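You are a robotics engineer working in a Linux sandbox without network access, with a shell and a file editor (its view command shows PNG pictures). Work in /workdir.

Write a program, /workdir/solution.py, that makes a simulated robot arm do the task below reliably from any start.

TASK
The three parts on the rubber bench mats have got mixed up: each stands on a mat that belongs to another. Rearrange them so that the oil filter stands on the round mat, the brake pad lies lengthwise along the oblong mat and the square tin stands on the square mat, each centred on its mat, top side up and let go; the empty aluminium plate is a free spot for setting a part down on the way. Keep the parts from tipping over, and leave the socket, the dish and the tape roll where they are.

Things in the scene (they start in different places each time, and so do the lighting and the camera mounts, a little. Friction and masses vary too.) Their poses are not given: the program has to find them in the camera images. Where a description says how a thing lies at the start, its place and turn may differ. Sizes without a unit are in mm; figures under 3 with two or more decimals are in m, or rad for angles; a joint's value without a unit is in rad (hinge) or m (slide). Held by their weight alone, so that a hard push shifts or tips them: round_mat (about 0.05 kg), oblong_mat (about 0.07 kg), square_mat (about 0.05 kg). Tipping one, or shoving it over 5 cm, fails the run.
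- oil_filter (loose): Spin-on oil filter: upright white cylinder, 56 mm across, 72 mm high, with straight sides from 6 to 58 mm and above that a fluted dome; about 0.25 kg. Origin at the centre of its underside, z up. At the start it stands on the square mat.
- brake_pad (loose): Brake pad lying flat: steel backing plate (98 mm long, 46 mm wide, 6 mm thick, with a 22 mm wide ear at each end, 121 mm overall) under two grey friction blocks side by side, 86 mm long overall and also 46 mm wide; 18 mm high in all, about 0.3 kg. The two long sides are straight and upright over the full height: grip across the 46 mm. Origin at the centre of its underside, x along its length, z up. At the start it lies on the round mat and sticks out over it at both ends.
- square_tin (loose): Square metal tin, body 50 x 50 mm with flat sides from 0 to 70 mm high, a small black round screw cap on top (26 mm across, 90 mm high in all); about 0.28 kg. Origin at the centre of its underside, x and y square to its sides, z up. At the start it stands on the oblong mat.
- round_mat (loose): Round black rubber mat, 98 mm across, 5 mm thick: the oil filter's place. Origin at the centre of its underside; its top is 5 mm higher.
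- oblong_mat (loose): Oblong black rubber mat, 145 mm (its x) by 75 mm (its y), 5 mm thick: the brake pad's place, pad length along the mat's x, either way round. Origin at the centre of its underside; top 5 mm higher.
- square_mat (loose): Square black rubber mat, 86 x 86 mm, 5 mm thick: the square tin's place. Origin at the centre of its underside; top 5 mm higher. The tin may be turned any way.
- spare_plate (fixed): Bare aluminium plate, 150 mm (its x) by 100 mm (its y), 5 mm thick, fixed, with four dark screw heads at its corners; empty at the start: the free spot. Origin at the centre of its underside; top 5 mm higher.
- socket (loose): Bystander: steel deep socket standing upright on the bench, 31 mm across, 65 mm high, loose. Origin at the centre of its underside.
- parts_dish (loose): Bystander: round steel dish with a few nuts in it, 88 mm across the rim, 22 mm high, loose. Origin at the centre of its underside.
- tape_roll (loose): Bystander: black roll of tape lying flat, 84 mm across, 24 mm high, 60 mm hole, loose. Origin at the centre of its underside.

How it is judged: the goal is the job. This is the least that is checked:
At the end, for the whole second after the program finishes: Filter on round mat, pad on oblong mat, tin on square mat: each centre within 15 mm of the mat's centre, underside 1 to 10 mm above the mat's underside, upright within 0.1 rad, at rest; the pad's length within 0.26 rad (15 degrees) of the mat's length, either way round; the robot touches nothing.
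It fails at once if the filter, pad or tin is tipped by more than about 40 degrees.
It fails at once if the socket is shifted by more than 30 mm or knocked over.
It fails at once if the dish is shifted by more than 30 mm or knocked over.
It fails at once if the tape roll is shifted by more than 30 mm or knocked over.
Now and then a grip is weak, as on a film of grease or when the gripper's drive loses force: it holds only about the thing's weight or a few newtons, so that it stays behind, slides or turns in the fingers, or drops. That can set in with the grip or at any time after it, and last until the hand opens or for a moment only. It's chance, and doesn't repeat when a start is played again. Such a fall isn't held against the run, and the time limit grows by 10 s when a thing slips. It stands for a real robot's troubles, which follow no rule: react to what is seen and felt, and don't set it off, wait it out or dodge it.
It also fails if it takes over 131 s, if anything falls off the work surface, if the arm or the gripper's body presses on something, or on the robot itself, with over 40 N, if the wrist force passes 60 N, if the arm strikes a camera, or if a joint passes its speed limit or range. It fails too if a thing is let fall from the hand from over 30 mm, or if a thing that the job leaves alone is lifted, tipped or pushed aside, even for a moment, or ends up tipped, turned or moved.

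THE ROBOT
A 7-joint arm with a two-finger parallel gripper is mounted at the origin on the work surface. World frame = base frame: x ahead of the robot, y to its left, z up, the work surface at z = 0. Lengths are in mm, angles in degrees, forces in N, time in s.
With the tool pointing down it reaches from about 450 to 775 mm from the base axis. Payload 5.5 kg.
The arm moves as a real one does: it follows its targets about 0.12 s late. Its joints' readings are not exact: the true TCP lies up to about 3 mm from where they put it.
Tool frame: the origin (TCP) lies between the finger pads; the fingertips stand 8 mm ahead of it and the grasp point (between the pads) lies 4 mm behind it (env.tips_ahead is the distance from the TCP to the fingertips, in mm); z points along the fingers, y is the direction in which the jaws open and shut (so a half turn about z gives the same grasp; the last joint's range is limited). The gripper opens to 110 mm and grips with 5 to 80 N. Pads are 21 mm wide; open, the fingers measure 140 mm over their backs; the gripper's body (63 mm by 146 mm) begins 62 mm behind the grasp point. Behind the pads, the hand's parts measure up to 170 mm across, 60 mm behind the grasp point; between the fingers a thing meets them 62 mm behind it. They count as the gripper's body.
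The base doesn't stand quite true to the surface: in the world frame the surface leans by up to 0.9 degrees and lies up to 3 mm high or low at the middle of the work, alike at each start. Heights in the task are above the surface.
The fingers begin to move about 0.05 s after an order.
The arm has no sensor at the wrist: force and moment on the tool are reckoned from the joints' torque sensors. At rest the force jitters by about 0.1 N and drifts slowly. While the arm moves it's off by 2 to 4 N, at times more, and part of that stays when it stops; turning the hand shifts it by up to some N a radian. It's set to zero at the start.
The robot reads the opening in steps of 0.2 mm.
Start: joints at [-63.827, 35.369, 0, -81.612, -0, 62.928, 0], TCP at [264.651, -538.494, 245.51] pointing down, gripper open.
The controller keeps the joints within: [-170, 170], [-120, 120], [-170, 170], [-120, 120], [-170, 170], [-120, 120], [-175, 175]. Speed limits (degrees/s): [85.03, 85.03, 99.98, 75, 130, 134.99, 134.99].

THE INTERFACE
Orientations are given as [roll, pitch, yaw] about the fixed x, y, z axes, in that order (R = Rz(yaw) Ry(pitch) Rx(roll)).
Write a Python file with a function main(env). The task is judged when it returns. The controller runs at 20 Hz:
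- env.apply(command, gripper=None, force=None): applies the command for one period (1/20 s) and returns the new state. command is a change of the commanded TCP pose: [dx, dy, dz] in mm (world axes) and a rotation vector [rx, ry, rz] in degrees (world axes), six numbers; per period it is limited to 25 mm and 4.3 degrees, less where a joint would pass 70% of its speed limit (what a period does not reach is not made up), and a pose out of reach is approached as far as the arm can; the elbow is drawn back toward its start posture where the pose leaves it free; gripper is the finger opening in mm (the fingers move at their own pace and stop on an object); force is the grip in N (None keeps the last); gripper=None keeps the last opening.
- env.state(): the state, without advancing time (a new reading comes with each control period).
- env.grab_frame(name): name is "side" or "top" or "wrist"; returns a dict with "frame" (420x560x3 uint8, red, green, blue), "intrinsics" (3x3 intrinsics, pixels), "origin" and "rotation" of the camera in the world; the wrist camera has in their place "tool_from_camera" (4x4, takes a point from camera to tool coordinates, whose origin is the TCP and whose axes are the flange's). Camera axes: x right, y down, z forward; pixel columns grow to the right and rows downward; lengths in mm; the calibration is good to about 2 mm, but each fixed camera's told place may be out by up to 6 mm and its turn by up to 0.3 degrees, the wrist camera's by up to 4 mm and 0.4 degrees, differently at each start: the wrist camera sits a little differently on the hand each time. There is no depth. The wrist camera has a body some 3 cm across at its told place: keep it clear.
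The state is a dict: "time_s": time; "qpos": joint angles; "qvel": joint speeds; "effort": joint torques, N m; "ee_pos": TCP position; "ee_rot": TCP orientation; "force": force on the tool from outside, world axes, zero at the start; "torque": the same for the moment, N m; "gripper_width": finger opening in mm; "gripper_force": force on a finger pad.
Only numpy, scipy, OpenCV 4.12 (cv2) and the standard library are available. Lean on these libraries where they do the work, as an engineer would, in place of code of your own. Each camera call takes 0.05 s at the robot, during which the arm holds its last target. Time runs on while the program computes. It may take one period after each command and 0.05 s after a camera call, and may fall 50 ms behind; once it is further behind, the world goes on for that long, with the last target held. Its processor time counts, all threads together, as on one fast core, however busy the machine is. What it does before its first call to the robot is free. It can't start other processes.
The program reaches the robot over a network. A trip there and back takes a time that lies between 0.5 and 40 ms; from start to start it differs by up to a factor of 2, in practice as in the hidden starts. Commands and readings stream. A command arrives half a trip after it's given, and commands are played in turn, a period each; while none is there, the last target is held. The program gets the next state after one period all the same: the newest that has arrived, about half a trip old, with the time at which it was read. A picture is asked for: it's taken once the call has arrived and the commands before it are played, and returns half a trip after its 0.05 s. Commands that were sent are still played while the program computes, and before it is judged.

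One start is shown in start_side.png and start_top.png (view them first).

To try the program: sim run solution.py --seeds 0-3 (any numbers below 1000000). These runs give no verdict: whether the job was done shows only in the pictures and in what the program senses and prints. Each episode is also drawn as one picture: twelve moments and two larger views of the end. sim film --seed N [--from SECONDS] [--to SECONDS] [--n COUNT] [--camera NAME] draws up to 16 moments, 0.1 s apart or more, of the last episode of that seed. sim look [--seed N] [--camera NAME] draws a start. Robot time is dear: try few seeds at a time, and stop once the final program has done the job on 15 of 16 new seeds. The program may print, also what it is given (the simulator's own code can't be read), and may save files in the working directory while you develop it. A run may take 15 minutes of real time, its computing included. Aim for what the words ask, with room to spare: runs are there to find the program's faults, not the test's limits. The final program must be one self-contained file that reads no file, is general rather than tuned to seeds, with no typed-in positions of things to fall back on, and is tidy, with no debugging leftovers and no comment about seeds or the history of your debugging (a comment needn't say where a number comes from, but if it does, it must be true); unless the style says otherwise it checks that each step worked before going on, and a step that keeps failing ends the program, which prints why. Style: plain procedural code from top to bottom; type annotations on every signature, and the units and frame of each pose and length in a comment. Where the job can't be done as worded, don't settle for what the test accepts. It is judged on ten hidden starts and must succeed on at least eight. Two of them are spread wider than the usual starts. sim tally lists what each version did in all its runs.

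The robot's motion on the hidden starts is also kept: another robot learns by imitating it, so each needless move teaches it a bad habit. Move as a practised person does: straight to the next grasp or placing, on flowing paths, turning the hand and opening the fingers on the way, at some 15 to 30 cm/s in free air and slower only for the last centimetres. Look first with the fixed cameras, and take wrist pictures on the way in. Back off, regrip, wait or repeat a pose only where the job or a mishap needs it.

View /workdir/start_side.png

View /workdir/start_top.png

```bash
cd /workdir; ls -la; sim --help; sim run --help; sim look --help; sim film --help; nproc; python3 -V; python3 -c "import scipy,numpy;print(scipy.__version__,numpy.__version__)"; pip list 2>/dev/null
```

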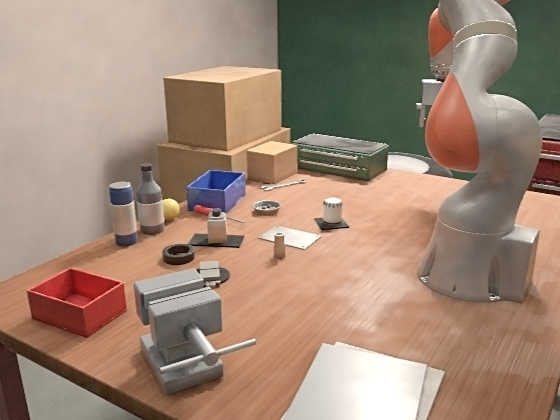

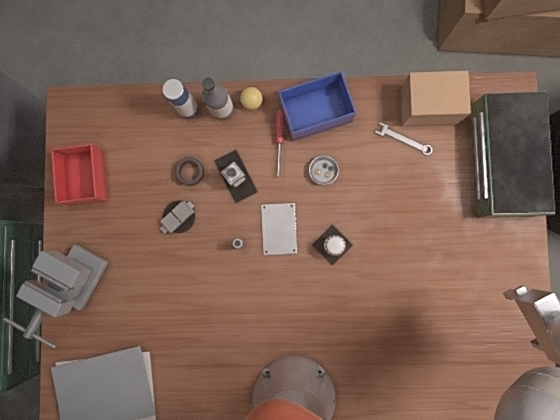

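```text
total 640
drwxr-xr-x  3 agent agent   4096 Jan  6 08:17 .
drwxr-xr-x 23 root  root    4096 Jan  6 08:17 ..
drwxr-xr-x  2 agent agent   4096 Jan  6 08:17 pics
-rw-r--r--  1 agent agent 310006 Jan  1  1970 start_side.png
-rw-r--r--  1 agent agent 330927 Jan  1  1970 start_top.png
usage: sim [-h] {run,look,film,tally} ...

positional arguments:
  {run,look,film,tally}

options:
  -h, --help            show this help message and exit
usage: sim run [-h] [--seeds SEEDS] [--film] program

positional arguments:
  program

options:
  -h, --help     show this help message and exit
  --seeds SEEDS
  --film
usage: sim look [-h] [--seed SEED] [--camera CAMERA]

options:
  -h, --help       show this help message and exit
  --seed SEED
  --camera CAMERA
usage: sim film [-h] [--seed SEED] [--from START] [--to STOP] [--n N]
                [--camera CAMERA]

options:
  -h, --help       show this help message and exit
  --seed SEED
  --from START
  --to STOP
  --n N
  --camera CAMERA
4
Python 3.13.15
1.16.1 2.3.5
```

```bash
cd /workdir; for s in 1 2 3; do sim look --seed $s --camera top; done; sim look --seed 1 --camera wrist; sim look --seed 1; ls pics; sim tally
```

```text
picture: /workdir/pics/look_1.png
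picture: /workdir/pics/look_2.png
picture: /workdir/pics/look_3.png
picture: /workdir/pics/look_4.png
picture: /workdir/pics/look_5.png
look_1.png
look_2.png
look_3.png
look_4.png
look_5.png
no runs yet
```

View /workdir/pics/look_1.png

View /workdir/pics/look_2.png

View /workdir/pics/look_3.png

View /workdir/pics/look_4.png

View /workdir/pics/look_5.png

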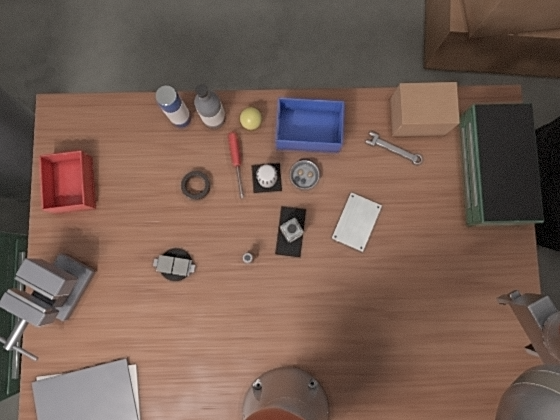

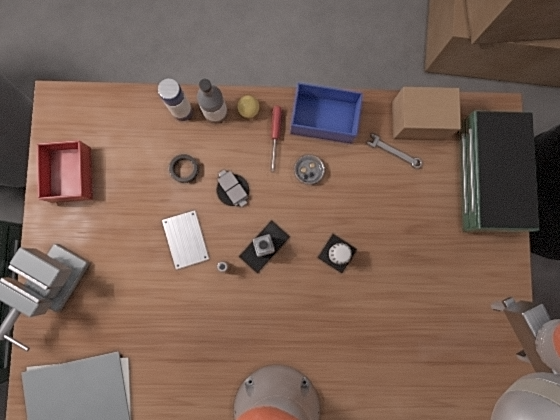

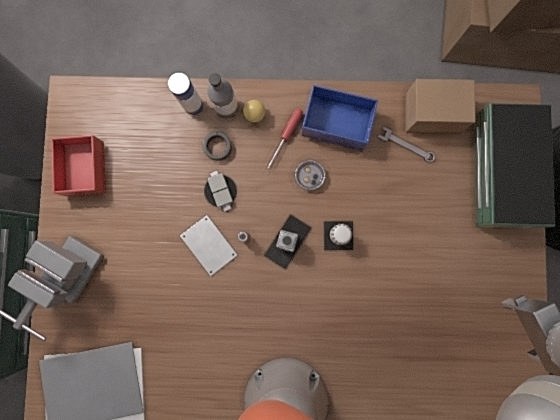

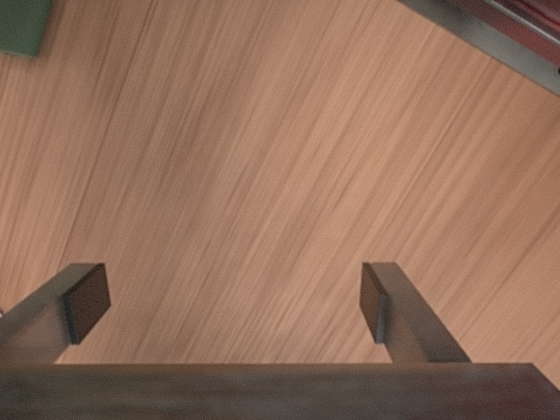

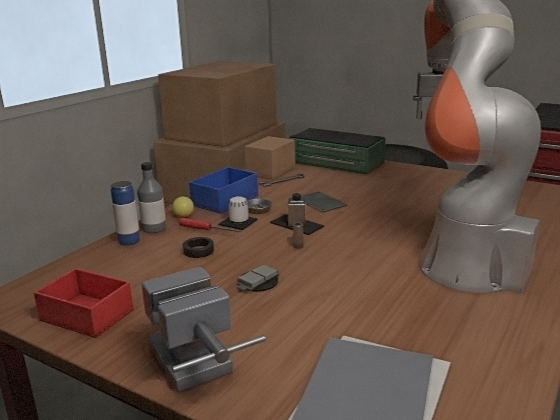

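```bash
cd /workdir; mkdir -p dev data; cat > dev/snap.py <<'E'
import numpy as np, pickle, time, os
def main(env):
    d={n:env.grab_frame(n) for n in ("top","side","wrist")}
    d['state']=env.state()
    k=len([f for f in os.listdir('/workdir/data') if f.startswith('snap')])
    name='/workdir/data/snap_%d.pkl'%(int(d['top']['origin'][0]*1000)%1000000)
    pickle.dump(d,open(name,'wb'))
    print(name, env.tips_ahead, [a for a in dir(env) if not a.startswith('_')])
    for n in ("top","side","wrist"): print(n,{k:np.round(v,3).tolist() for k,v in d[n].items() if k!='frame'})
    print(d['state'])
E
time sim run dev/snap.py --seeds 0-1; ls data pics
```

```text
seed 0: ran (1.46 s)
  peaks (forces smoothed over 0.04 s; joint_speed as a share of its limit): {'wrist_N': 0.03, 'joint_speed': 0.0}
  printed:
    /workdir/data/snap_424969.pkl 8.0 ['Unreachable', 'apply', 'grab_frame', 'state', 'tips_ahead']
    top {'intrinsics': [[405.675, 0.0, 284.689], [0.0, 405.675, 216.772], [0.0, 0.0, 1.0]], 'origin': [424.969, -17.932, 1175.265], 'rotation': [-173.936, 0.191, -90.421]}
    side {'intrinsics': [[565.8, 0.0, 280.837], [0.0, 565.8, 212.578], [0.0, 0.0, 1.0]], 'origin': [-265.462, 1271.895, 660.489], 'rotation': [-112.428, -0.985, -147.326]}
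    wrist {'intrinsics': [[349.522, 0.0, 276.53], [0.0, 349.522, 209.141], [0.0, 0.0, 1.0]], 'tool_from_camera': [[-0.0, 0.958, 0.287, -72.739], [-1.0, -0.0, -0.001, -16.15], [-0.001, -0.287, 0.958, -129.21], [0.0, 0.0, 0.0, 1.0]]}
    {'time_s': 0.1583, 'qpos': array([-6.38273512e+01,  3.53687503e+01, -2.84753950e-04, -8.16118278e+01,
           -2.78040554e-05,  6.29284919e+01, -1.73658299e-04]), 'qvel': array([ 0.00272658,  0.00669119, -0.01102951,  0.01980824,  0.03298755,
            0.02839403,  0.03331105]), 'effort': array([ 1.08989978e-01, -6.00370389e+01, -4.89610899e-01,  2.47840192e+01,
           -6.04503049e-01, -4.00850736e-02, -6.75410901e-03]), 'ee_pos': array([ 264.6495065 , -538.49408946,  245.51128939]), 'ee_rot': array([-1.79999810e+02,  9.09299149e-02,  1.16172603e+02]), 'force': array([-0.11341229,  0.06363283, -0.12917116]), 'torque': array([-0.0100634 ,  0.00505453, -0.00494694]), 'gripper_force': 0.0, 'gripper_width': 110.594}
seed 1: ran (1.46 s)
  peaks (forces smoothed over 0.04 s; joint_speed as a share of its limit): {'wrist_N': 0.03, 'joint_speed': 0.0}
  printed:
    /workdir/data/snap_407551.pkl 8.0 ['Unreachable', 'apply', 'grab_frame', 'state', 'tips_ahead']
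    top {'intrinsics': [[405.675, 0.0, 284.689], [0.0, 405.675, 216.772], [0.0, 0.0, 1.0]], 'origin': [407.551, -7.472, 1196.454], 'rotation': [-173.406, 0.481, -91.151]}
    side {'intrinsics': [[565.8, 0.0, 280.837], [0.0, 565.8, 212.578], [0.0, 0.0, 1.0]], 'origin': [-265.835, 1286.147, 674.986], 'rotation': [-112.726, 1.151, -148.391]}
    wrist {'intrinsics': [[349.522, 0.0, 276.53], [0.0, 349.522, 209.141], [0.0, 0.0, 1.0]], 'tool_from_camera': [[-0.0, 0.958, 0.287, -72.74], [-1.0, -0.0, -0.001, -16.149], [-0.001, -0.287, 0.958, -129.209], [0.0, 0.0, 0.0, 1.0]]}
    {'time_s': 0.1583, 'qpos': array([-6.38278594e+01,  3.53691883e+01,  2.06269916e-04, -8.16120907e+01,
            8.47731880e-05,  6.29279748e+01,  2.79698046e-05]), 'qvel': array([ 0.02934433,  0.02429932,  0.04207566,  0.04760238, -0.01731383,
            0.00898005,  0.04569165]), 'effort': array([ 1.27581294e-01, -6.00438963e+01, -4.69346092e-01,  2.47648429e+01,
           -6.41606365e-01,  2.19385590e-03, -1.43714361e-02]), 'ee_pos': array([ 264.64922132, -538.49368872,  245.50506969]), 'ee_rot': array([1.79999805e+02, 9.07461842e-02, 1.16172242e+02]), 'force': array([ 0.00475919,  0.1201414 , -0.06118448]), 'torque': array([4.57618963e-03, 1.21452141e-05, 7.46229429e-03]), 'gripper_force': 0.0, 'gripper_width': 110.594}
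2 run
data:
snap_407551.pkl
snap_424969.pkl

pics:
look_1.png
look_2.png
look_3.png
look_4.png
look_5.png

real	0m2.150s
user	0m0.029s
sys	0m0.000s
```

```bash
cd /workdir; mkdir -p data/top; for s in $(seq 100 159); do p=$(sim look --seed $s --camera top | awk '{print $2}'); mv $p data/top/$s.png; done; python3 - <<'E'
import cv2,pickle,numpy as np
d=pickle.load(open('data/snap_407551.pkl','rb'))
a=cv2.imread('pics/look_1.png')[:,:,::-1]
print(a.shape,np.abs(a.astype(int)-d['top']['frame']).mean())
ims=[cv2.imread(f'data/top/{s}.png')[70:320,110:420] for s in range(100,160)]
for k in range(2):
    cv2.imwrite(f'dev/m{k}.png',np.vstack([np.hstack(ims[k*30+r*6:k*30+r*6+6]) for r in range(5)]))
cv2.imwrite('dev/z.png',cv2.resize(a[120:300,140:400,::-1],None,fx=5,fy=5,interpolation=cv2.INTER_CUBIC))
E
```

View /workdir/dev/m0.png

View /workdir/dev/m1.png

View /workdir/dev/z.png

```text
(420, 560, 3) 0.0
```

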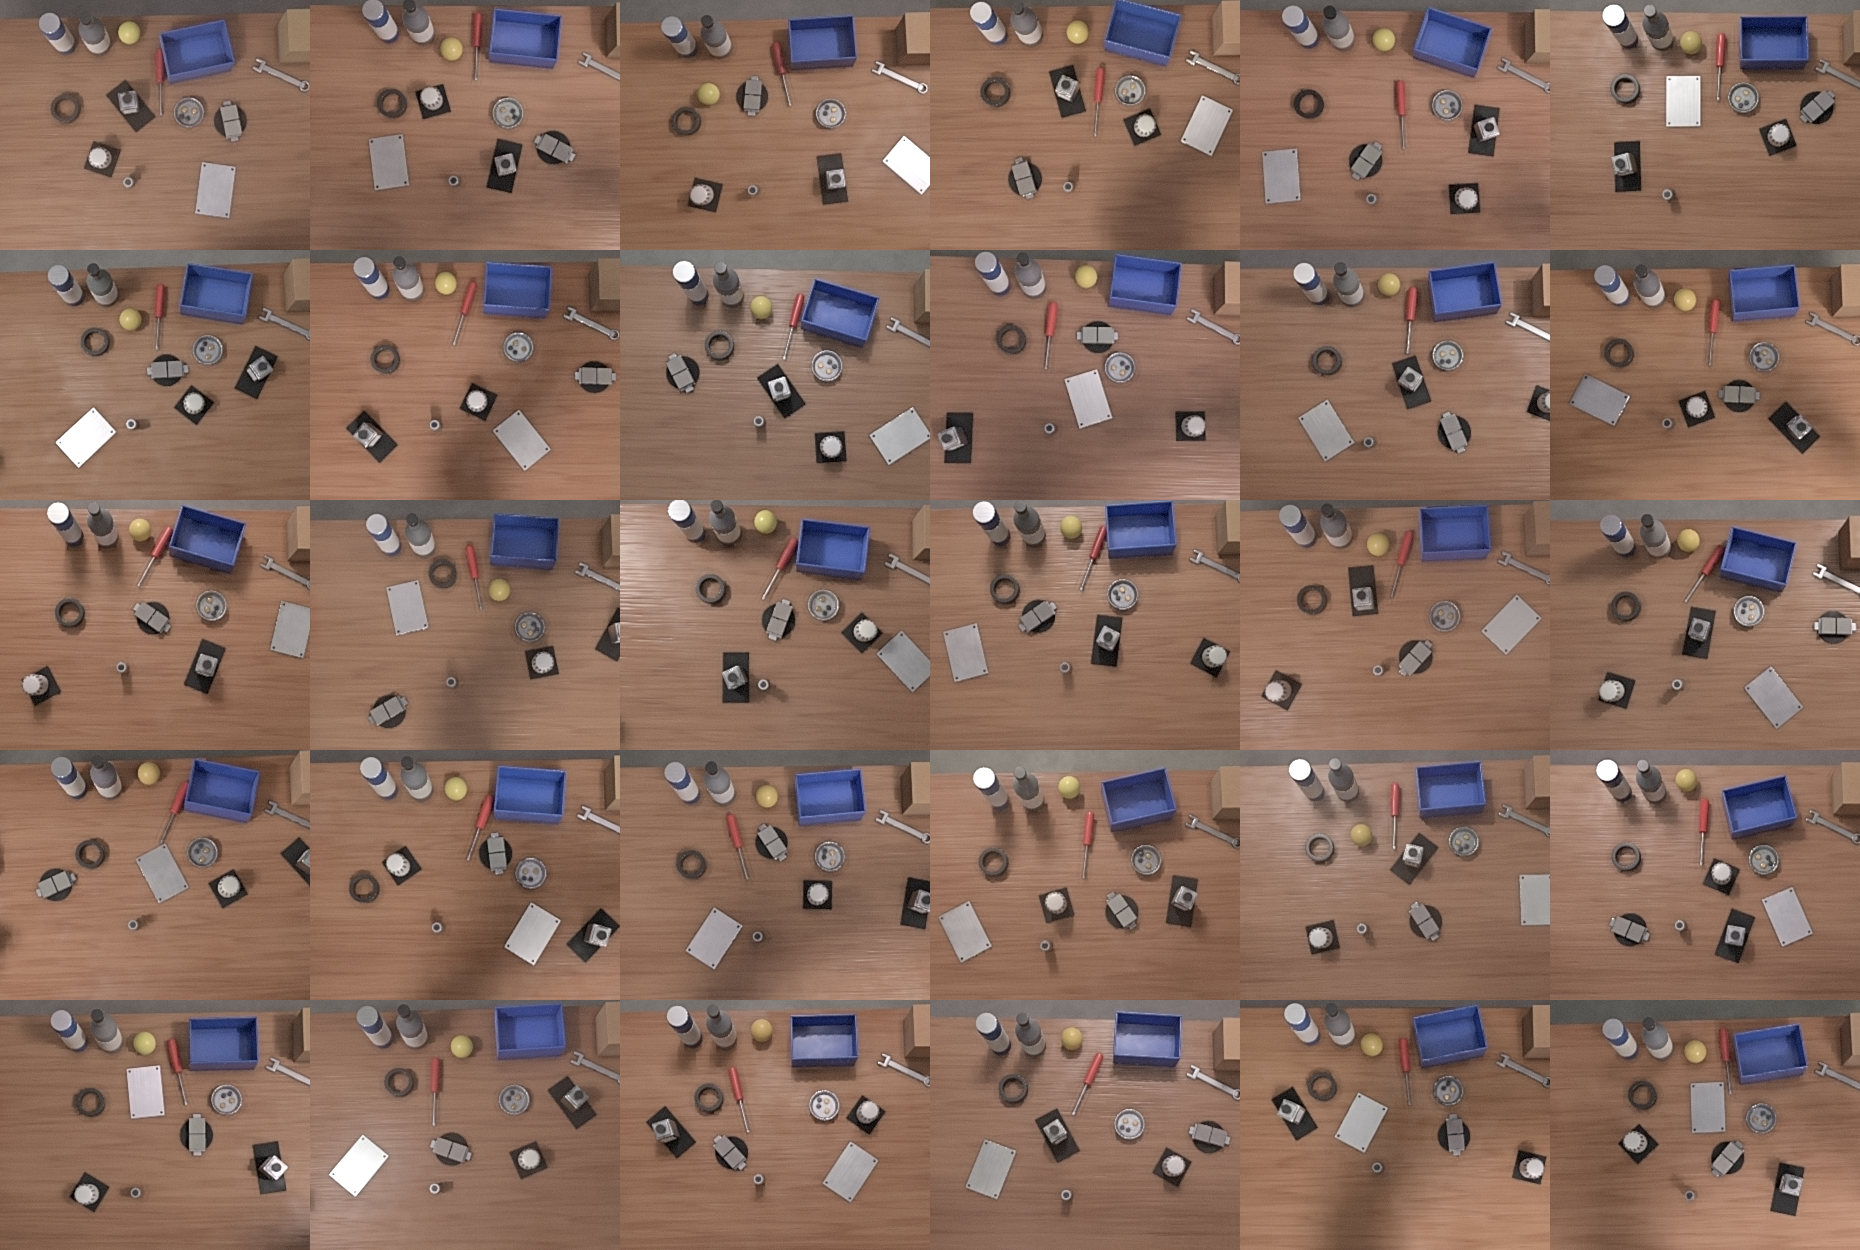

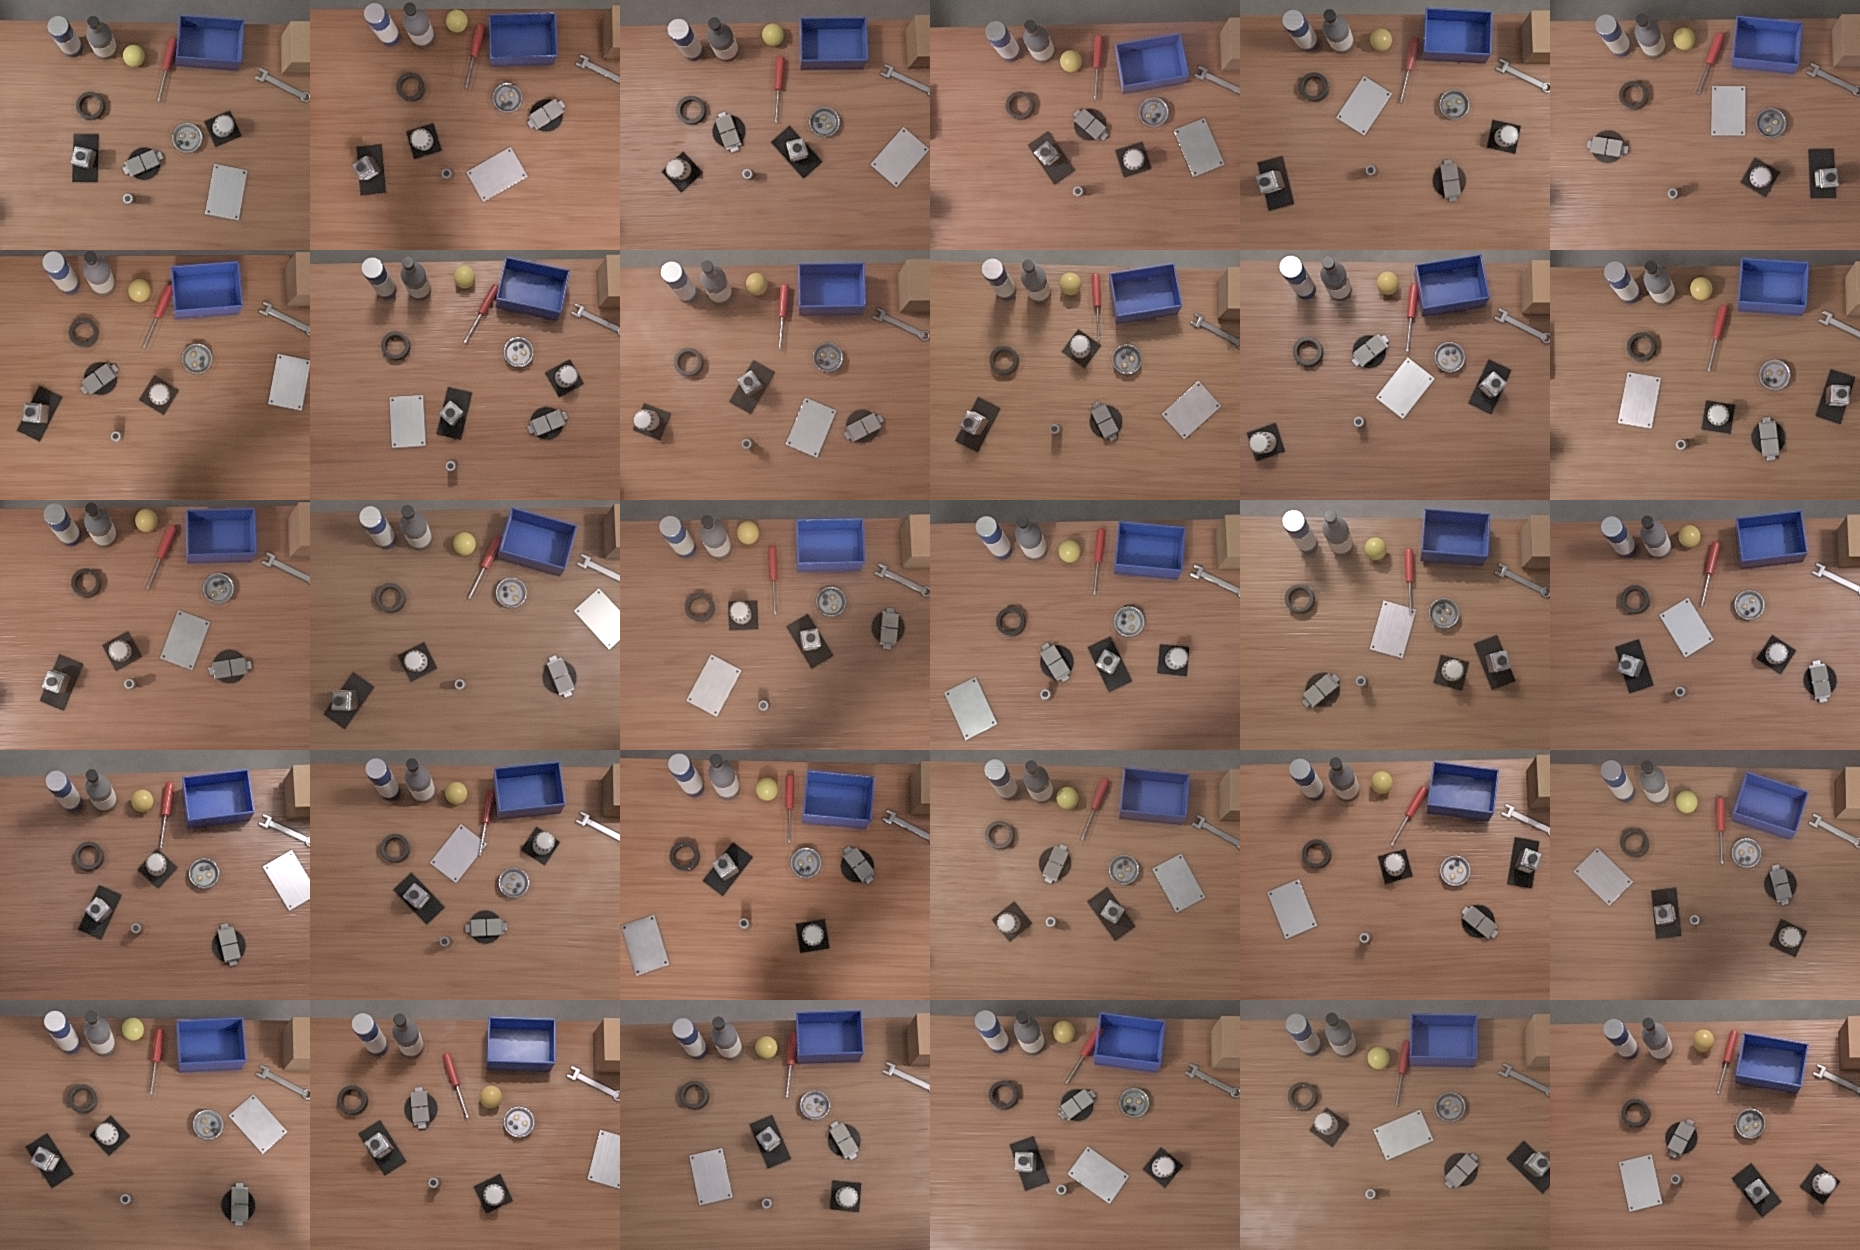

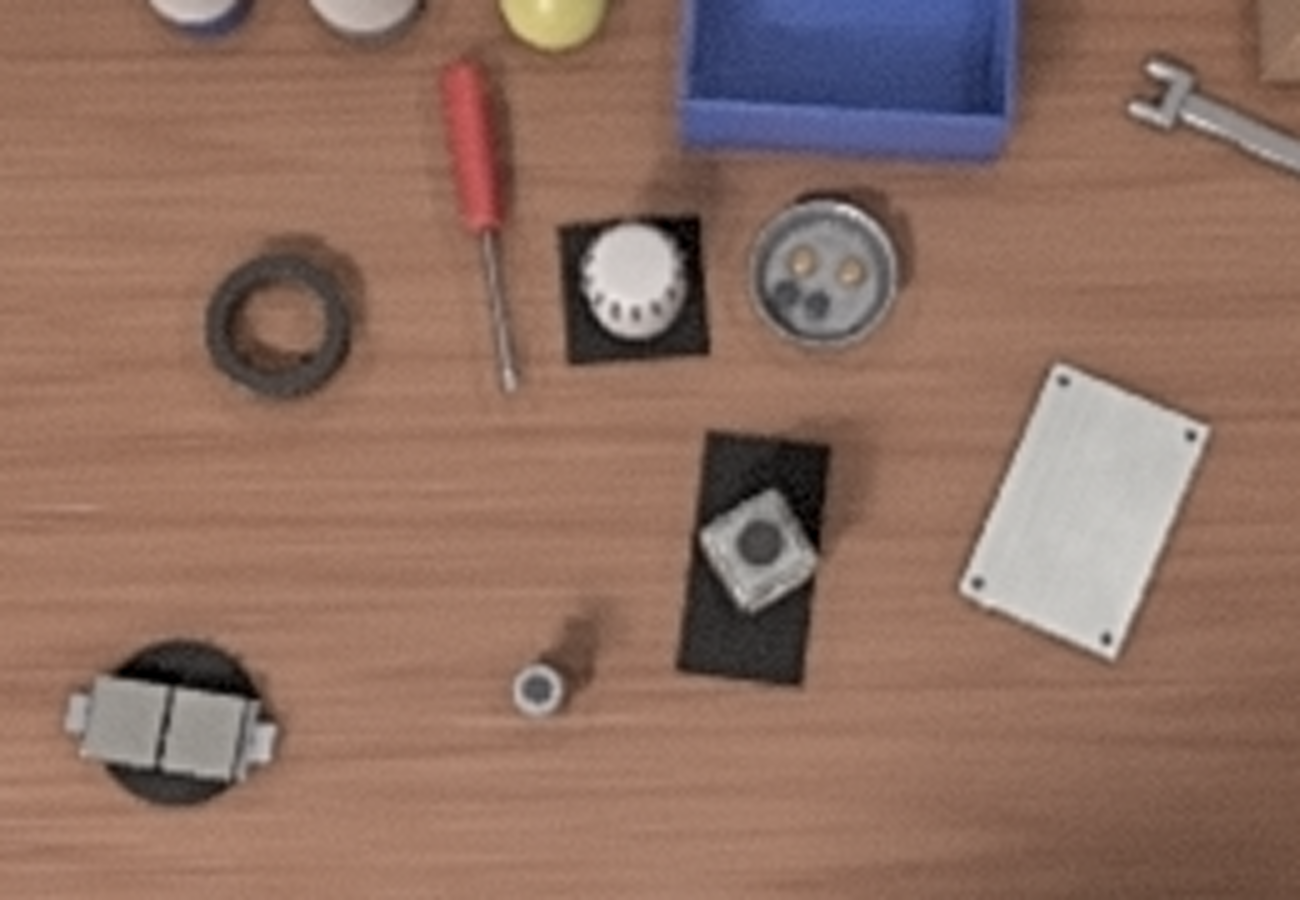

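```bash
cd /workdir; cat > dev/top.py <<'E'
import numpy as np, cv2
from scipy.spatial.transform import Rotation
CELL=3.0
X0,X1,Y0,Y1=240.,900.,-660.,660.
def cam_of(f):
    return f['intrinsics'],Rotation.from_euler('xyz',f['rotation'],degrees=True).as_matrix(),np.array(f['origin'])
def project(cam,p):
    K,R,t=cam; q=(p-t)@R@np.asarray(K).T
    return q[...,:2]/q[...,2:]
GX,GY=np.meshgrid(np.arange(X0,X1,CELL),np.arange(Y0,Y1,CELL),indexing='ij')
def classes(img,cam):
    uv=project(cam,np.dstack([GX,GY,np.full_like(GX,5)])).astype(np.float32)
    m=cv2.remap(img,uv,None,cv2.INTER_LINEAR,borderMode=cv2.BORDER_REPLICATE)
    small=cv2.medianBlur(cv2.resize(m,None,fx=.25,fy=.25,interpolation=cv2.INTER_AREA),25)
    wood=cv2.resize(small,m.shape[1::-1]).astype(np.float32)
    f=cv2.GaussianBlur(m.astype(np.float32),(0,0),.6)
    def chroma(a): return (a[...,0]-a[...,2])/(a.sum(2)+30)
    grey=np.clip((.75-chroma(f)/np.maximum(chroma(wood),.08))/.35,0,1)
    dark=np.clip((.75-f.sum(2)/wood.sum(2))/.15,0,1)
    return m,np.dstack([1-grey,grey*dark,grey*(1-dark)])
def template(name,yaw):
    a=np.arange(-33,34)*CELL
    X,Y=np.meshgrid(a,a,indexing='ij')
    x=np.cos(yaw)*X+np.sin(yaw)*Y; y=-np.sin(yaw)*X+np.cos(yaw)*Y
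    r=np.hypot(x,y)
    box=lambda a,b:np.maximum(abs(x)-a/2,abs(y)-b/2)
    no=r<0
    if name=='round': 
        d=np.minimum(r-49,box(121,22)); dark=(r<48)&(abs(y)>27); light=box(84,42)<0
    if name=='oblong': d=box(145,75); dark=(d<0)&(r>42); light=no
    if name=='square': d=box(86,86); dark=(d<0)&(r>35); light=r<20
    if name=='plate': d=box(150,100); dark=no; light=d<0
    if name=='tape': d=r-42; dark=(r<41)&(r>31); light=no
    if name=='dish': d=r-44; dark=no; light=r<42
    out=(d>2)&(d<12)
    T=np.zeros(x.shape+(3,),np.float32)
    regs=[(0,out),(1,dark),(2,light)]
    if name=='tape': regs.append((0,r<24))
    else: regs.append((-1,(d<0)&(d>-9)))
    regs=[(c,m) for c,m in regs if m.any()]
    for c,m in regs:
        if c<0: T[m,1:]+=1/m.sum()/len(regs)
        else: T[m,c]+=1/m.sum()/len(regs)
    return T
SYM=dict(round=180,oblong=180,square=90,plate=180,tape=10,dish=10)
TPL={n:[(a,template(n,np.radians(a))) for a in range(0,s,10)] for n,s in SYM.items()}
def detect(img,cam):
    m,c=classes(img,cam)
    res={}
    for n,ts in TPL.items():
        sc=np.array([cv2.matchTemplate(c,t,cv2.TM_CCORR) for a,t in ts])
        k,i,j=np.unravel_index(sc.argmax(),sc.shape)
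        s=sc.max(0); best=s[i,j]; s[max(0,i-15):i+16,max(0,j-15):j+16]=0
        res[n]=(GX[i+33,0],GY[0,j+33],ts[k][0],best,s.max())
    return m,c,res
if __name__=='__main__':
    import pickle,time
    cv2.setNumThreads(1)
    cam=cam_of(pickle.load(open('data/snap_407551.pkl','rb'))['top'])
    R=[];ims=[]
    for s in range(100,160):
        img=cv2.imread(f'data/top/{s}.png')[:,:,::-1].copy()
        t=time.time(); m,c,res=detect(img,cam); t=time.time()-t
        R.append([res[n] for n in SYM])
        if s<112: ims.append((c*255).astype(np.uint8))
    R=np.array(R); print(t)
    for k,n in enumerate(SYM):
        r=R[:,k]; rad=np.hypot(r[:,0],r[:,1])
        print(n,'score',r[:,3].min().round(2),np.median(r[:,3]).round(2),'second',r[:,4].max().round(2),'margin',(r[:,3]-r[:,4]).min().round(2),100+(r[:,3]-r[:,4]).argmin(),'rad',rad.min(),rad.max(),'x',r[:,0].min(),r[:,0].max(),'y',r[:,1].min(),r[:,1].max())
    print(min(np.hypot(*(R[:,a,:2]-R[:,b,:2]).T).min() for a in range(4) for b in range(a)))
    cv2.imwrite('dev/z.png',np.vstack([np.hstack(ims[r*3:r*3+3]) for r in range(4)]))
E
python3 dev/top.py
```

View /workdir/dev/z.png

```text
0.588024377822876
round score 0.64 0.78 second 0.74 margin 0.01 151 rad 418.5940754478018 772.4519402525959 x 369.0 732.0 y -561.0 354.0
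oblong score 0.52 0.71 second 0.71 margin 0.0 144 rad 435.50660155731276 807.7747210701756 x 399.0 783.0 y -561.0 435.0
square score 0.63 0.71 second 0.74 margin 0.0 153 rad 443.40162381299416 770.3927569752976 x 369.0 711.0 y -561.0 441.0
plate score 0.91 0.96 second 0.82 margin 0.13 153 rad 419.35665012015727 718.924196282195 x 375.0 714.0 y -366.0 441.0
tape score 0.69 0.83 second 0.7 margin 0.0 105 rad 596.1853738561522 805.1745152449871 x 579.0 774.0 y 51.0 396.0
dish score 0.91 0.96 second 0.8 margin 0.13 115 rad 574.1297762701391 732.5469268244868 x 573.0 720.0 y -156.0 -33.0
0.0
```

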